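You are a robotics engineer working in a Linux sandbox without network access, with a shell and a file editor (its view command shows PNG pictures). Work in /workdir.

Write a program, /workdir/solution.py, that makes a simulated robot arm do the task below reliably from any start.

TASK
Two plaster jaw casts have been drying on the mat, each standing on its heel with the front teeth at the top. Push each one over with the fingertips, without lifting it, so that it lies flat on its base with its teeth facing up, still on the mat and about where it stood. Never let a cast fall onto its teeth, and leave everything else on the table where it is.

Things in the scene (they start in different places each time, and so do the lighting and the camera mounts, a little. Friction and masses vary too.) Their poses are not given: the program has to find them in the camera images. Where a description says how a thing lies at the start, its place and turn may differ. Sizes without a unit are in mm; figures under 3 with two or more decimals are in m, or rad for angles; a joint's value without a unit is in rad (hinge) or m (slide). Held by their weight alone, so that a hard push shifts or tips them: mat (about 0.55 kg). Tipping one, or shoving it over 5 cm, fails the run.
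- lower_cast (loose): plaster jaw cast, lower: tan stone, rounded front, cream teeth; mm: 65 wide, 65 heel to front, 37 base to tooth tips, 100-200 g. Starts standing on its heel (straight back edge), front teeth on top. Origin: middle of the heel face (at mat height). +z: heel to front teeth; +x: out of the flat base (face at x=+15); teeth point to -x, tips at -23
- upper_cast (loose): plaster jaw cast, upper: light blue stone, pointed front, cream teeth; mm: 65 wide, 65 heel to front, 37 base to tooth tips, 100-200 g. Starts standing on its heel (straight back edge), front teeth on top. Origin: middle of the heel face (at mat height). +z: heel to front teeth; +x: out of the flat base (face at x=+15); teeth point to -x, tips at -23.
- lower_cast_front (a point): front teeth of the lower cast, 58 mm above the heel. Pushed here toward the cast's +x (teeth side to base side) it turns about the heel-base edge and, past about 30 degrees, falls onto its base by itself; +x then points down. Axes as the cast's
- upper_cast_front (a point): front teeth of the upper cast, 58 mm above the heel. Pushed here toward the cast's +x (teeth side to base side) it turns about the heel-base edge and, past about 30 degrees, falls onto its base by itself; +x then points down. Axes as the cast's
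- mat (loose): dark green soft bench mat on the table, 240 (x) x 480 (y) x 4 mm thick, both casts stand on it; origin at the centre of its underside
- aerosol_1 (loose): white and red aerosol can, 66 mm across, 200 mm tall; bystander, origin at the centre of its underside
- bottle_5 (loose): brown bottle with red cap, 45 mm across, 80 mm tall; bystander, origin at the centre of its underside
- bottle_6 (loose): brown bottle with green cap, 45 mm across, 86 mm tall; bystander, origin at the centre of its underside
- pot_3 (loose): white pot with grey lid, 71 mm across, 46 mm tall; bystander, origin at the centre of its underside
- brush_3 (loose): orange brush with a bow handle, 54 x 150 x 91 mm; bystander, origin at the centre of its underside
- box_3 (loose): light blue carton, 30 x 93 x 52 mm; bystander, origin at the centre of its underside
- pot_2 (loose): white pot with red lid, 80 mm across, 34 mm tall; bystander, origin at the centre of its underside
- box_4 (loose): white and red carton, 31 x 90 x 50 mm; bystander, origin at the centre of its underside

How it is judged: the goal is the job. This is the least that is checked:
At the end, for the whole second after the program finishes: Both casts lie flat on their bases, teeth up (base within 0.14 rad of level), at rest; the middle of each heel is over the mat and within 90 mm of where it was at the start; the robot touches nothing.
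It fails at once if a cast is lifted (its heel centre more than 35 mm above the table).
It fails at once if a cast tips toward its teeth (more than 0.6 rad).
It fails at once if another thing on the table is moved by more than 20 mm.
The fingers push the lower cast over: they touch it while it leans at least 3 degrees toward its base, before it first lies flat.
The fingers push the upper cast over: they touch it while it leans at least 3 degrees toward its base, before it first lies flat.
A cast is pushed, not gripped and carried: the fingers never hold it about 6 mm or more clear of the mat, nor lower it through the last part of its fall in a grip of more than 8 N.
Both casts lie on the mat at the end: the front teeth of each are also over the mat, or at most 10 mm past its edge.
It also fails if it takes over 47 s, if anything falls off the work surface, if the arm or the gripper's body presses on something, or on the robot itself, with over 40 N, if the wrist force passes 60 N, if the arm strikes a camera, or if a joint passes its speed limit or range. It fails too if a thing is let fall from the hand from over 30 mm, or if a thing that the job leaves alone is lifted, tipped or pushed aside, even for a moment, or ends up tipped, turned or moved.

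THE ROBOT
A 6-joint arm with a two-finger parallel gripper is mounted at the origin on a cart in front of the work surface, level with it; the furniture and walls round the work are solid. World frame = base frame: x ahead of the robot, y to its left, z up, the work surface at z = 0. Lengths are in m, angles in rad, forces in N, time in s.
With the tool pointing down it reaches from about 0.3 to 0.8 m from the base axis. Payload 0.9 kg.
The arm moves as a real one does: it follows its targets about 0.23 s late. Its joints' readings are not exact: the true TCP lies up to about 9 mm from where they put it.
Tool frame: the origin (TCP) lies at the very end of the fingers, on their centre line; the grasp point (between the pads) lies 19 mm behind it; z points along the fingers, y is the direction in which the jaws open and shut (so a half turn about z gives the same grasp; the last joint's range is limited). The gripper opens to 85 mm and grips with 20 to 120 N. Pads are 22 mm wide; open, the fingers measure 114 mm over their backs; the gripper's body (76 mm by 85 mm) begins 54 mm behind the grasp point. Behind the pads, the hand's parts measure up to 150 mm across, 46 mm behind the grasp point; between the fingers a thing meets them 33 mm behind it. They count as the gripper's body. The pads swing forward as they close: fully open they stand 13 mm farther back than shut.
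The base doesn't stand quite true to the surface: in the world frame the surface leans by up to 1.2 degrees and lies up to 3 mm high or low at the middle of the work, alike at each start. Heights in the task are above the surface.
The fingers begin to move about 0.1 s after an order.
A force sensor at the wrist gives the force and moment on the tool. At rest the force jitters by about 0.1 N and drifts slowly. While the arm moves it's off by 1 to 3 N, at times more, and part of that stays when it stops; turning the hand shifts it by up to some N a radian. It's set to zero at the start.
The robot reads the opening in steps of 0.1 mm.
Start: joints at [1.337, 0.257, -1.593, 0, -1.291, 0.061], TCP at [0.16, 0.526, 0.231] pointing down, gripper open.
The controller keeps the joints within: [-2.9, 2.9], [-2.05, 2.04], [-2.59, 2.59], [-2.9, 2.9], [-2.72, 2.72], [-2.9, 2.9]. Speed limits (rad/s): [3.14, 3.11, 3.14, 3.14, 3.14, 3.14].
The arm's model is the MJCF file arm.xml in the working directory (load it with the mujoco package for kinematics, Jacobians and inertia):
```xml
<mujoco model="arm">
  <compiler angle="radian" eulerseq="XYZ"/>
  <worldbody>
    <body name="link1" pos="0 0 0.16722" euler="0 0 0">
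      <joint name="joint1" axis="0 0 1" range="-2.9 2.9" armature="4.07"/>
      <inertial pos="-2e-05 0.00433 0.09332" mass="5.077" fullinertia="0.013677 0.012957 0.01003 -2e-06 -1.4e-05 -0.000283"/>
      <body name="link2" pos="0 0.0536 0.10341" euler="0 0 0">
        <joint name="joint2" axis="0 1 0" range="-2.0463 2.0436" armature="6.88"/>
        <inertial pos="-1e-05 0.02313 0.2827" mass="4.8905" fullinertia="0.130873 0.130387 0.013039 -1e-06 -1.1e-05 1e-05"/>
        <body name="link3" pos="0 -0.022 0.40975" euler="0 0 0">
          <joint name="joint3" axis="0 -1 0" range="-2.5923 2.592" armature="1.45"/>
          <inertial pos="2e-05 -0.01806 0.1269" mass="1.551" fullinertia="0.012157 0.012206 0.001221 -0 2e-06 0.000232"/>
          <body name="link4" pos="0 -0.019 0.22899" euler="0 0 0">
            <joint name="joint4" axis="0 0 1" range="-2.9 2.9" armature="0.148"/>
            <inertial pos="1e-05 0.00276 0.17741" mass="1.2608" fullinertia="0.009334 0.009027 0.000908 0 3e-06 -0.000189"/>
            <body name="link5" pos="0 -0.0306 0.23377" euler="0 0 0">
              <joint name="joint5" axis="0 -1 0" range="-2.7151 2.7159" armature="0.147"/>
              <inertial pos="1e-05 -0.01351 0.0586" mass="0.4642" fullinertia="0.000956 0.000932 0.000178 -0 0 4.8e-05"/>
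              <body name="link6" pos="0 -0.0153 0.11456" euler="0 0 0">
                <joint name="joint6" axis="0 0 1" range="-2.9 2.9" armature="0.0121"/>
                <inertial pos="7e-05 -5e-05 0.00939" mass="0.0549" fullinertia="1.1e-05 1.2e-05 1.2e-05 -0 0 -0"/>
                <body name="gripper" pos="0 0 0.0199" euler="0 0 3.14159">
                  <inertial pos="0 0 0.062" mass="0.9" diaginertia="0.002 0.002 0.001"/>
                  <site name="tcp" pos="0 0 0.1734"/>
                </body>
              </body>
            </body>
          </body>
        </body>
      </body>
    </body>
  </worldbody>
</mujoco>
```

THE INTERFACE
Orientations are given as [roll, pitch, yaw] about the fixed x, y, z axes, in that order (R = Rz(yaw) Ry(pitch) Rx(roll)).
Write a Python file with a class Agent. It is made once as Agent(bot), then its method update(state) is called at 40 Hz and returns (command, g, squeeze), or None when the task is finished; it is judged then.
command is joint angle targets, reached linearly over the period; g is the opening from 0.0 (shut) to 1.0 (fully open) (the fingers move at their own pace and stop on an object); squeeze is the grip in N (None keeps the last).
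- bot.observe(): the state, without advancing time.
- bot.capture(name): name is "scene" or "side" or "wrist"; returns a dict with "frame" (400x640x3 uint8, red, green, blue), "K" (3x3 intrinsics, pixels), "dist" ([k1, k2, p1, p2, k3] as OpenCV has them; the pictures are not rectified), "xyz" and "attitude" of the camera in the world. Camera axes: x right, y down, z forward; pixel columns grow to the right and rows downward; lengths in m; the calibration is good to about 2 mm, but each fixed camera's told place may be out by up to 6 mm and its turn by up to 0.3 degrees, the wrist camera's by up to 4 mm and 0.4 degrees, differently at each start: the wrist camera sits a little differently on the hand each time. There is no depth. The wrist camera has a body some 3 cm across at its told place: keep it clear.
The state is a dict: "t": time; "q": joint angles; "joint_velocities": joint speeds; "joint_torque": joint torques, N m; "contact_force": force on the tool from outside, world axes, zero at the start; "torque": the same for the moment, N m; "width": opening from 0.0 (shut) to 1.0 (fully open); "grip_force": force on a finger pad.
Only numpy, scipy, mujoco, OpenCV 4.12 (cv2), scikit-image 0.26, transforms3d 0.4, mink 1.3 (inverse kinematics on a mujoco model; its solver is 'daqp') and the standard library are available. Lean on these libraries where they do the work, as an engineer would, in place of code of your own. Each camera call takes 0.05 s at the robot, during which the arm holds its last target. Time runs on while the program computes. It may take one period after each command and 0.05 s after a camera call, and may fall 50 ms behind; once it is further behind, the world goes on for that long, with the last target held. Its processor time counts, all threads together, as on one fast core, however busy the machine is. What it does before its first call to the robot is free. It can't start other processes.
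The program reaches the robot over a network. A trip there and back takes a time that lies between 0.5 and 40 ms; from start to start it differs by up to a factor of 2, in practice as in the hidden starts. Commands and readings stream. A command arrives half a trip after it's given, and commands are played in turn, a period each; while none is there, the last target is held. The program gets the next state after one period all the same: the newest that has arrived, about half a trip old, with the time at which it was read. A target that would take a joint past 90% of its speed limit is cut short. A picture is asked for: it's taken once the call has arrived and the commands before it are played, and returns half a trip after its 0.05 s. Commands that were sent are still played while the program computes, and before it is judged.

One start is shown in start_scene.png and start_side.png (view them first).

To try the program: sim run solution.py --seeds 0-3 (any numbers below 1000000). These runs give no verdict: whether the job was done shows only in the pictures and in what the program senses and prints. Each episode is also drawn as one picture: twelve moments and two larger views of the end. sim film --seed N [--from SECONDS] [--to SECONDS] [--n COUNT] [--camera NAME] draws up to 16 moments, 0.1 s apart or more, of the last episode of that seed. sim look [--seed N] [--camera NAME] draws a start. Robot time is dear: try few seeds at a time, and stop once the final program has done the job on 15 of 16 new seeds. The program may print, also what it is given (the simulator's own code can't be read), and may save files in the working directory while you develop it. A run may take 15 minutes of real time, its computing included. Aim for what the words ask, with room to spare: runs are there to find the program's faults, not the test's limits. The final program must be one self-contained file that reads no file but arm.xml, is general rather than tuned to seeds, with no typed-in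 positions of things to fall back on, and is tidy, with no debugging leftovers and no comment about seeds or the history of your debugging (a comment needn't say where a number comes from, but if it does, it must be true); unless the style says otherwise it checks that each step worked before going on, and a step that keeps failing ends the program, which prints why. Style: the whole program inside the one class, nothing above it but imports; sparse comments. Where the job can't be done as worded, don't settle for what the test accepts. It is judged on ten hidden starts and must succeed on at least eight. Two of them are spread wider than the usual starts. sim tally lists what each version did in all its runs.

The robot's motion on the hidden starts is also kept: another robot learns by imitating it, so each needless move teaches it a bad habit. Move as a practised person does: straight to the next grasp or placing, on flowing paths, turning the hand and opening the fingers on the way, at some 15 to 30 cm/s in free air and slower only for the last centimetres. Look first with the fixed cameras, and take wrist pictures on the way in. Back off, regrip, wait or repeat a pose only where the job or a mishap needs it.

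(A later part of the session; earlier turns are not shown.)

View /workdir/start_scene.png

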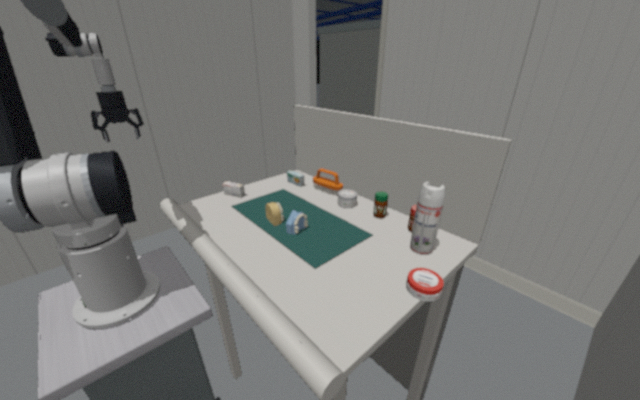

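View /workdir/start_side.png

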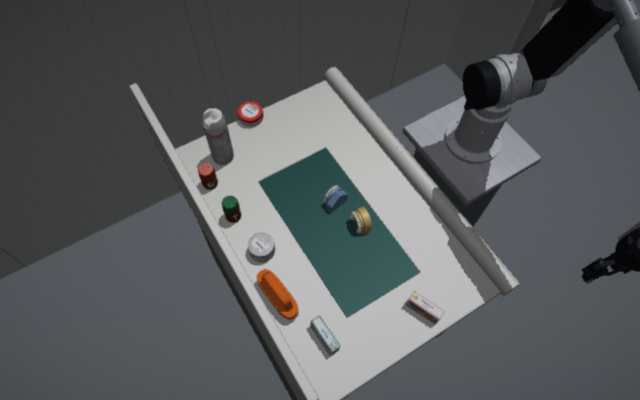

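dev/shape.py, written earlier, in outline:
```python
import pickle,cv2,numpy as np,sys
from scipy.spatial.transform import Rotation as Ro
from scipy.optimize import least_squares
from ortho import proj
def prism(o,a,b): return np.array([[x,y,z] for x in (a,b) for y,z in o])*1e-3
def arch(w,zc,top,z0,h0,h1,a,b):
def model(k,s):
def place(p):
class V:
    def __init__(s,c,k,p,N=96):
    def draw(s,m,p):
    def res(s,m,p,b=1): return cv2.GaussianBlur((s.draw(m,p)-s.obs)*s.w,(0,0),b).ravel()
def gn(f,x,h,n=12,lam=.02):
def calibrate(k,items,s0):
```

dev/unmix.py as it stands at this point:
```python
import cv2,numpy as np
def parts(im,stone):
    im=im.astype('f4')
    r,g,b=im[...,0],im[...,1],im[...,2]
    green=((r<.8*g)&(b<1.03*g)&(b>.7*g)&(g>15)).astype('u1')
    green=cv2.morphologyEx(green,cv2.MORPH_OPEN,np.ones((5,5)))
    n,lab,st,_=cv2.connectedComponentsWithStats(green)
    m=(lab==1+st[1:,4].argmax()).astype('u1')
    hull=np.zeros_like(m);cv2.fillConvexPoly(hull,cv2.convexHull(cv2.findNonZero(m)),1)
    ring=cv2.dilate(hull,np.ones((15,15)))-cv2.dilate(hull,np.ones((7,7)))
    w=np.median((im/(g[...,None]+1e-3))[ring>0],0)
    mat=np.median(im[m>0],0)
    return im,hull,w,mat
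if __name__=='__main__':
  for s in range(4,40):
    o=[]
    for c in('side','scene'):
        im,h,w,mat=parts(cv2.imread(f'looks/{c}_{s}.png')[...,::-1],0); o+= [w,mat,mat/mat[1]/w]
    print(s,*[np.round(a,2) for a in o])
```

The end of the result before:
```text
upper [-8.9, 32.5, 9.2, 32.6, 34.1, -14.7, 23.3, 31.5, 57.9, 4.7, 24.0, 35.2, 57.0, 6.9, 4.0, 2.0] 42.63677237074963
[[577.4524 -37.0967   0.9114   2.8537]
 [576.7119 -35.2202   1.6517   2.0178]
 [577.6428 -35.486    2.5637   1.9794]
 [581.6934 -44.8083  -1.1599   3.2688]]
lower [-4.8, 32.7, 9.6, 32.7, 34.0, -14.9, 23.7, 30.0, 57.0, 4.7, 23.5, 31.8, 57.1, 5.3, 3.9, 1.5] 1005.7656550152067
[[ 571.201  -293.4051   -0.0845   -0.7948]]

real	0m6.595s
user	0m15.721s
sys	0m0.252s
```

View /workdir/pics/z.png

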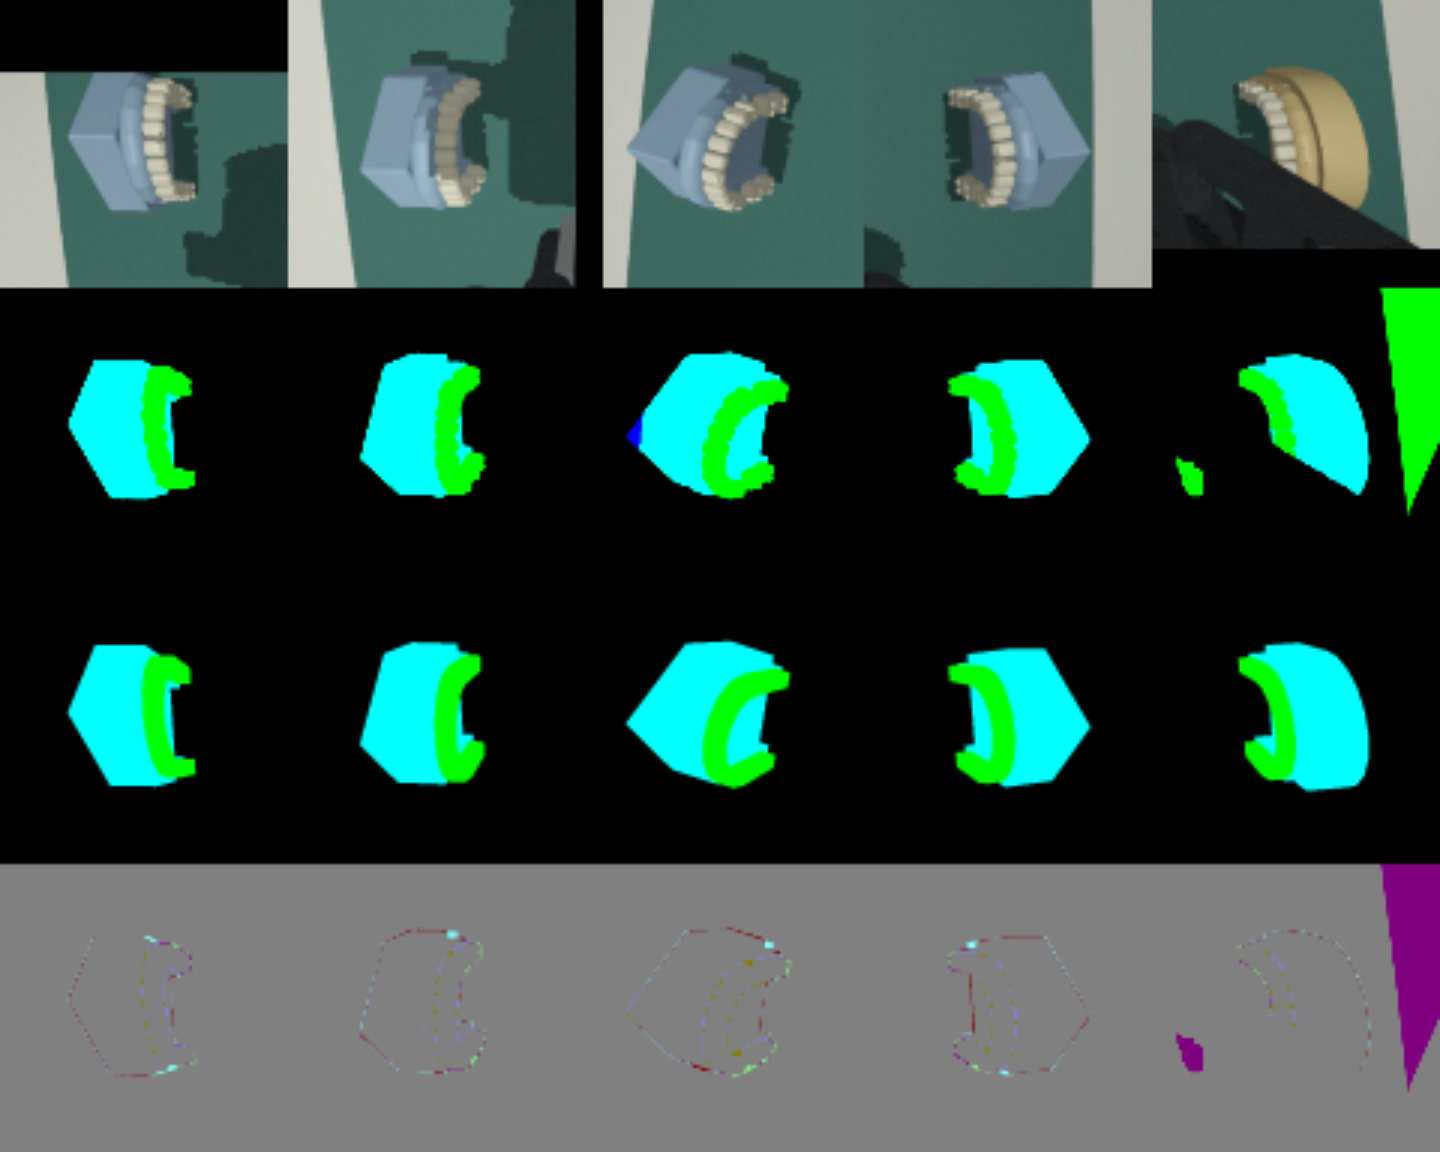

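```bash
cd /workdir; for s in $(seq 40 119); do f=$(sim look --seed $s --camera side | awk '{print $2}'); mv $f looks/side_$s.png; done
cat > dev/stats.py <<'E'
import pickle,cv2,numpy as np,sys,glob
sys.path.insert(0,'dev')
from shape import *
from unmix import parts
SH={'upper':[-8.5,32.5,9,32.5,34,-15,23.5,31,57.5,4.7,23.7,33,57,6,4,2],'lower':[-5,32.5,9,32.5,33,-15,23.5,31,57.5,4.7,23.7,33,57,6,4,2]}
d=pickle.load(open(sorted(glob.glob('data/g_*'))[0],'rb'))['side']
def back(c,uv,z):
    u=cv2.undistortPoints(np.array(uv,'f8').reshape(-1,1,2),np.array(c['K']),np.array(c['dist']))[:,0]
    r=np.c_[u,np.ones(len(u))]@Ro.from_euler('xyz',c['attitude']).as_matrix().T
    return c['xyz']+r*((z-c['xyz'][2])/r[:,2:])
out={};tiles=[]
for s in range(4,120):
    c=dict(d);c['xyz']=np.array(c['xyz']);c['frame']=cv2.imread(f'looks/side_{s}.png')[...,::-1].copy()
    im,h,w,mat=parts(c['frame'],0)
    P=back(c,cv2.convexHull(cv2.findNonZero(h)),.004)[:,:2]
    B=cv2.boxPoints(cv2.minAreaRect(P.astype('f4')));ce=B.mean(0)
    B=B[np.argsort(np.arctan2(*(B-ce).T[::-1]))]
    T=np.array([[-.12,-.24],[.12,-.24],[.12,.24],[-.12,.24]])
    A=cv2.estimateAffinePartial2D(B,T.astype('f4'),method=cv2.LMEDS)[0];sc=np.hypot(*A[0,:2]);rot=np.arctan2(A[1,0],A[0,0])
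    r={}
    for k in SH:
        Bm=np.array([np.array(ST[k])*w,np.array([1.01,1,.97])*w*1.2,mat/mat[1]*.6]).T
        a=np.clip(im@np.linalg.inv(Bm).T,0,None); a/=a.sum(-1,keepdims=True)+1e-3;a=np.clip((a-.5)*2+.5,0,1)
        u=cv2.minMaxLoc(cv2.GaussianBlur((a[...,0]*h).astype('f4'),(0,0),5))[3]
        p=back(c,u,.035)[0];p[2]=.004
        v=V(c,k,list(p)+[0],48);M=np.c_[np.eye(2)*v.sc,v.o];wp=lambda a:cv2.warpAffine(a.astype('f4'),M,(48,48),flags=17)
        v.obs=wp(np.dstack([a[...,0],1-a[...,2]]));v.w=wp(np.dstack([h*0+1,cv2.erode(h,np.ones((3,3)))]))
        m=model(k,SH[k])
        rs=[gn(lambda x:v.res(m,[x[0],x[1],.004,x[2]]),[p[0],p[1],y],np.array([.002,.002,.08]),5) for y in np.arange(8)*np.pi/4]
        x,e=min(rs,key=lambda t:t[1]); r[k]=np.r_[A@[x[0],x[1],1],x[2]+rot,e]
    out[s]=r
    X,Y=np.meshgrid(np.arange(-.2,.28,.002),np.arange(.34,-.34,-.002));Ai=cv2.invertAffineTransform(A)
    Q=np.stack([X,Y,X*0+1],-1)@Ai.T;u=proj(c,np.dstack([Q,X*0+.004])).astype('f4');t=cv2.remap(c['frame'],u[...,0],u[...,1],1)[...,::-1].copy()
    px=lambda p:(int((p[0]+.2)/.002),int((.34-p[1])/.002))
    msg=''
    for k,(x,y,a,e) in r.items():
        R=np.array([[np.cos(a),-np.sin(a)],[np.sin(a),np.cos(a)]]);f=[x,y]+R@[.073,0]
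        cv2.polylines(t,[np.array([px([x,y]+R@q) for q in ([.015,.0325],[.055,.0325],[.08,0],[.055,-.0325],[.015,-.0325])])],True,(0,255,255))
        cv2.circle(t,px([x,y]+R@[-.047,0]),6,(0,0,255))
        msg+=' %s heel %4.0f front %4.0f e %.0f'%(k,1e3*min(.12-abs(x),.24-abs(y)),1e3*min(.12-abs(f[0]),.24-abs(f[1])),e)
    print(s,msg,'dist %.0f'%(1e3*np.linalg.norm(r['upper'][:2]-r['lower'][:2])),'sc %.2f'%sc)
    tiles.append(cv2.putText(t,str(s),(5,20),0,.7,(0,0,255),2))
pickle.dump(out,open('data/stats.pkl','wb'))
tiles+=[tiles[0]*0]*4
for j in range(3): cv2.imwrite(f'pics/m{j}.png',np.vstack([np.hstack(tiles[j*40+i*8:j*40+i*8+8]) for i in range(5)]))
E
OMP_NUM_THREADS=1 python dev/stats.py
```

View /workdir/pics/m0.png

View /workdir/pics/m1.png

View /workdir/pics/m2.png

```text
4  upper heel  114 front   72 e 27 lower heel   79 front    9 e 9 dist 189 sc 1.02
5  upper heel   35 front  -32 e 27 lower heel   75 front    9 e 4 dist 350 sc 1.00
6  upper heel   42 front  -23 e 10 lower heel   95 front   36 e 3 dist 155 sc 1.00
7  upper heel   42 front  113 e 6 lower heel   70 front  103 e 2 dist 227 sc 0.99
8  upper heel  101 front   28 e 45 lower heel   62 front   28 e 10 dist 319 sc 1.01
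9  upper heel  114 front  100 e 17 lower heel   49 front   -6 e 4 dist 303 sc 1.00
10  upper heel   38 front  -27 e 13 lower heel   86 front   89 e 10 dist 297 sc 1.01
11  upper heel  100 front   81 e 3 lower heel  104 front   50 e 2 dist 164 sc 1.00
12  upper heel   68 front   90 e 6 lower heel  114 front   55 e 5 dist 255 sc 1.01
13  upper heel   97 front   43 e 4 lower heel   83 front  119 e 1 dist 193 sc 1.00
14  upper heel   60 front   55 e 6 lower heel  102 front   49 e 4 dist 318 sc 1.02
15  upper heel   85 front   61 e 15 lower heel  106 front   91 e 10 dist 158 sc 1.01
16  upper heel   54 front  112 e 10 lower heel  112 front   55 e 16 dist 130 sc 1.01
17  upper heel  105 front   82 e 5 lower heel   85 front   21 e 3 dist 247 sc 1.00
18  upper heel   56 front   46 e 11 lower heel   44 front   72 e 4 dist 304 sc 1.02
19  upper heel   66 front   83 e 3 lower heel   35 front  105 e 2 dist 262 sc 1.01
20  upper heel   71 front   65 e 7 lower heel   90 front   50 e 2 dist 154 sc 1.00
21  upper heel   78 front    7 e 6 lower heel   47 front   -5 e 2 dist 160 sc 1.01
22  upper heel   92 front  108 e 40 lower heel   75 front   94 e 10 dist 219 sc 1.00
23  upper heel   87 front  109 e 9 lower heel   67 front   16 e 6 dist 263 sc 1.02
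24  upper heel  102 front   73 e 23 lower heel  100 front   74 e 10 dist 150 sc 1.02
25  upper heel   55 front   78 e 8 lower heel   62 front   32 e 3 dist 200 sc 1.01
26  upper heel   38 front  -31 e 6 lower heel   76 front   60 e 4 dist 341 sc 1.00
27  upper heel   34 front  -34 e 7 lower heel   90 front   50 e 1 dist 299 sc 0.99
28  upper heel   82 front   29 e 5 lower heel   51 front   35 e 2 dist 113 sc 1.00
29  upper heel   71 front   83 e 5 lower heel  119 front   76 e 4 dist 272 sc 1.01
30  upper heel  101 front   82 e 3 lower heel   69 front    2 e 1 dist 188 sc 1.00
31  upper heel  119 front   75 e 36 lower heel   56 front  104 e 124 dist 81 sc 1.01
32  upper heel   71 front   -2 e 25 lower heel  111 front   49 e 23 dist 106 sc 1.00
33  upper heel   51 front  111 e 6 lower heel   41 front   63 e 4 dist 203 sc 1.01
34  upper heel   73 front   11 e 6 lower heel   59 front  109 e 9 dist 179 sc 1.03
35  upper heel   51 front   18 e 5 lower heel   52 front  116 e 3 dist 230 sc 1.01
36  upper heel   48 front  -24 e 8 lower heel   76 front   33 e 1 dist 218 sc 0.99
37  upper heel   74 front   25 e 6 lower heel  106 front   42 e 5 dist 194 sc 1.00
38  upper heel   52 front  -14 e 8 lower heel   45 front  -12 e 32 dist 326 sc 0.99
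39  upper heel   78 front    6 e 41 lower heel  103 front   70 e 12 dist 167 sc 1.02
40  upper heel  109 front   57 e 7 lower heel   69 front   95 e 2 dist 202 sc 1.01
41  upper heel   94 front   92 e 191 lower heel   73 front    6 e 252 dist 81 sc 1.01
42  upper heel   60 front    2 e 6 lower heel   93 front   31 e 3 dist 282 sc 1.02
43  upper heel   85 front  103 e 108 lower heel  117 front   80 e 4 dist 110 sc 1.00
44  upper heel   61 front  105 e 7 lower heel  104 front   92 e 4 dist 183 sc 1.00
45  upper heel   65 front  103 e 26 lower heel  120 front   69 e 56 dist 107 sc 1.02
46  upper heel   86 front   97 e 19 lower heel   50 front   98 e 4 dist 333 sc 1.01
47  upper heel   73 front   52 e 5 lower heel   95 front   72 e 3 dist 234 sc 1.00
48  upper heel   55 front   14 e 6 lower heel   63 front   53 e 3 dist 186 sc 1.01
49  upper heel  102 front  101 e 11 lower heel   50 front  -14 e 23 dist 192 sc 1.00
50  upper heel  120 front   91 e 6 lower heel   37 front  101 e 3 dist 229 sc 1.02
51  upper heel   50 front    3 e 17 lower heel   87 front  112 e 12 dist 283 sc 0.99
52  upper heel   56 front   88 e 4 lower heel   45 front   52 e 2 dist 215 sc 1.01
53  upper heel   41 front  112 e 2 lower heel   77 front   27 e 3 dist 302 sc 1.02
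54  upper heel   88 front   87 e 21 lower heel  114 front   47 e 9 dist 124 sc 0.99
55  upper heel   71 front   77 e 9 lower heel   42 front   92 e 5 dist 304 sc 1.01
56  upper heel  112 front   52 e 6 lower heel   78 front   87 e 7 dist 153 sc 1.02
57  upper heel   74 front   43 e 6 lower heel   37 front  -35 e 5 dist 287 sc 1.00
58  upper heel   72 front    2 e 7 lower heel   54 front   39 e 4 dist 185 sc 1.01
59  upper heel   85 front   53 e 16 lower heel   69 front   81 e 5 dist 286 sc 1.02
60  upper heel   66 front   54 e 7 lower heel   57 front   -1 e 2 dist 275 sc 1.02
61  upper heel   76 front   92 e 11 lower heel   38 front   51 e 3 dist 287 sc 1.00
62  upper heel  116 front   61 e 11 lower heel   86 front   37 e 3 dist 206 sc 0.99
63  upper heel   53 front  115 e 5 lower heel   56 front  -15 e 7 dist 298 sc 1.01
64  upper heel   92 front   48 e 15 lower heel   75 front   55 e 4 dist 318 sc 1.00
65  upper heel   54 front   -9 e 3 lower heel   84 front   31 e 3 dist 323 sc 1.00
66  upper heel   44 front  -29 e 13 lower heel   64 front   -5 e 3 dist 143 sc 1.01
67  upper heel   60 front   21 e 3 lower heel  119 front   50 e 1 dist 275 sc 1.00
68  upper heel   63 front   29 e 4 lower heel   44 front   76 e 5 dist 229 sc 1.02
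69  upper heel   80 front   88 e 41 lower heel   32 front  102 e 8 dist 121 sc 1.02
70  upper heel   53 front  -18 e 7 lower heel   86 front   52 e 3 dist 195 sc 1.01
71  upper heel   98 front  118 e 18 lower heel   96 front   41 e 5 dist 199 sc 1.03
72  upper heel   85 front   44 e 9 lower heel  109 front   58 e 7 dist 134 sc 1.02
73  upper heel   67 front   75 e 5 lower heel  110 front  107 e 2 dist 170 sc 1.00
74  upper heel   44 front   36 e 10 lower heel  109 front   99 e 6 dist 155 sc 1.02
75  upper heel   89 front   71 e 8 lower heel  113 front   88 e 5 dist 154 sc 1.01
76  upper heel   92 front   92 e 2 lower heel   73 front    1 e 4 dist 182 sc 1.02
77  upper heel   55 front    4 e 7 lower heel   53 front   82 e 3 dist 338 sc 1.00
78  upper heel   86 front   90 e 3 lower heel   83 front   10 e 8 dist 246 sc 1.00
79  upper heel   53 front   24 e 5 lower heel  109 front   45 e 5 dist 193 sc 1.01
80  upper heel  103 front   37 e 7 lower heel  101 front   78 e 4 dist 179 sc 1.01
81  upper heel   59 front   32 e 9 lower heel   68 front   92 e 4 dist 354 sc 1.01
82  upper heel   53 front   65 e 16 lower heel   62 front  105 e 9 dist 233 sc 1.02
83  upper heel   75 front   55 e 11 lower heel   56 front  -12 e 7 dist 278 sc 1.00
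84  upper heel   97 front   76 e 8 lower heel  102 front   75 e 5 dist 205 sc 1.00
85  upper heel  113 front   79 e 5 lower heel   43 front   60 e 7 dist 320 sc 1.01
86  upper heel   67 front   46 e 3 lower heel  118 front   63 e 8 dist 146 sc 1.01
87  upper heel   79 front   10 e 37 lower heel   97 front   24 e 85 dist 112 sc 1.01
88  upper heel   64 front   -1 e 5 lower heel   57 front  -12 e 2 dist 238 sc 1.00
89  upper heel  106 front   47 e 5 lower heel   64 front   57 e 7 dist 231 sc 1.00
90  upper heel   62 front  109 e 4 lower heel   87 front   84 e 2 dist 296 sc 1.01
91  upper heel   77 front   83 e 8 lower heel  106 front   45 e 1 dist 130 sc 1.02
92  upper heel   74 front   34 e 6 lower heel   45 front   87 e 5 dist 249 sc 1.01
93  upper heel   51 front   72 e 19 lower heel  100 front   97 e 7 dist 296 sc 1.02
94  upper heel   44 front   26 e 12 lower heel   56 front  113 e 3 dist 204 sc 1.01
95  upper heel   73 front   69 e 13 lower heel   58 front   16 e 13 dist 349 sc 1.02
96  upper heel  103 front   68 e 4 lower heel   91 front   77 e 2 dist 204 sc 1.00
97  upper heel   79 front    9 e 4 lower heel   75 front   98 e 2 dist 276 sc 1.01
98  upper heel   84 front   74 e 194 lower heel  101 front   67 e 140 dist 82 sc 1.01
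99  upper heel   44 front  -20 e 4 lower heel   59 front  102 e 6 dist 194 sc 1.02
100  upper heel   68 front   20 e 3 lower heel   98 front   73 e 2 dist 157 sc 0.99
101  upper heel   43 front   77 e 8 lower heel   44 front   51 e 11 dist 217 sc 1.02
102  upper heel   85 front   28 e 6 lower heel  100 front   28 e 5 dist 177 sc 1.01
103  upper heel   53 front   -1 e 10 lower heel  117 front  109 e 4 dist 273 sc 1.01
104  upper heel  114 front   82 e 85 lower heel  114 front   65 e 94 dist 99 sc 1.01
105  upper heel   89 front   16 e 9 lower heel   61 front   50 e 6 dist 288 sc 1.01
106  upper heel   44 front   48 e 4 lower heel  101 front   44 e 5 dist 297 sc 1.01
107  upper heel   78 front   21 e 16 lower heel   85 front   22 e 8 dist 141 sc 1.02
108  upper heel   69 front   28 e 5 lower heel   50 front  118 e 4 dist 160 sc 1.01
109  upper heel  119 front   57 e 86 lower heel   80 front   17 e 42 dist 99 sc 1.01
110  upper heel  100 front   87 e 4 lower heel   60 front   26 e 2 dist 288 sc 1.00
111  upper heel   57 front    0 e 2 lower heel   76 front  103 e 5 dist 253 sc 1.00
112  upper heel  102 front   73 e 6 lower heel   67 front   -6 e 1 dist 315 sc 1.00
113  upper heel  105 front   66 e 13 lower heel   44 front  -13 e 7 dist 236 sc 1.01
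114  upper heel  116 front   84 e 15 lower heel   71 front    2 e 3 dist 250 sc 1.01
115  upper heel   80 front  106 e 17 lower heel   63 front   23 e 9 dist 172 sc 1.03
116  upper heel   32 front   62 e 7 lower heel   52 front   30 e 6 dist 321 sc 0.99
117  upper heel   66 front   -1 e 5 lower heel   45 front  -27 e 10 dist 241 sc 1.01
118  upper heel   58 front   93 e 8 lower heel  100 front   69 e 2 dist 308 sc 1.00
119  upper heel   70 front   71 e 12 lower heel   44 front   70 e 8 dist 294 sc 1.03
```

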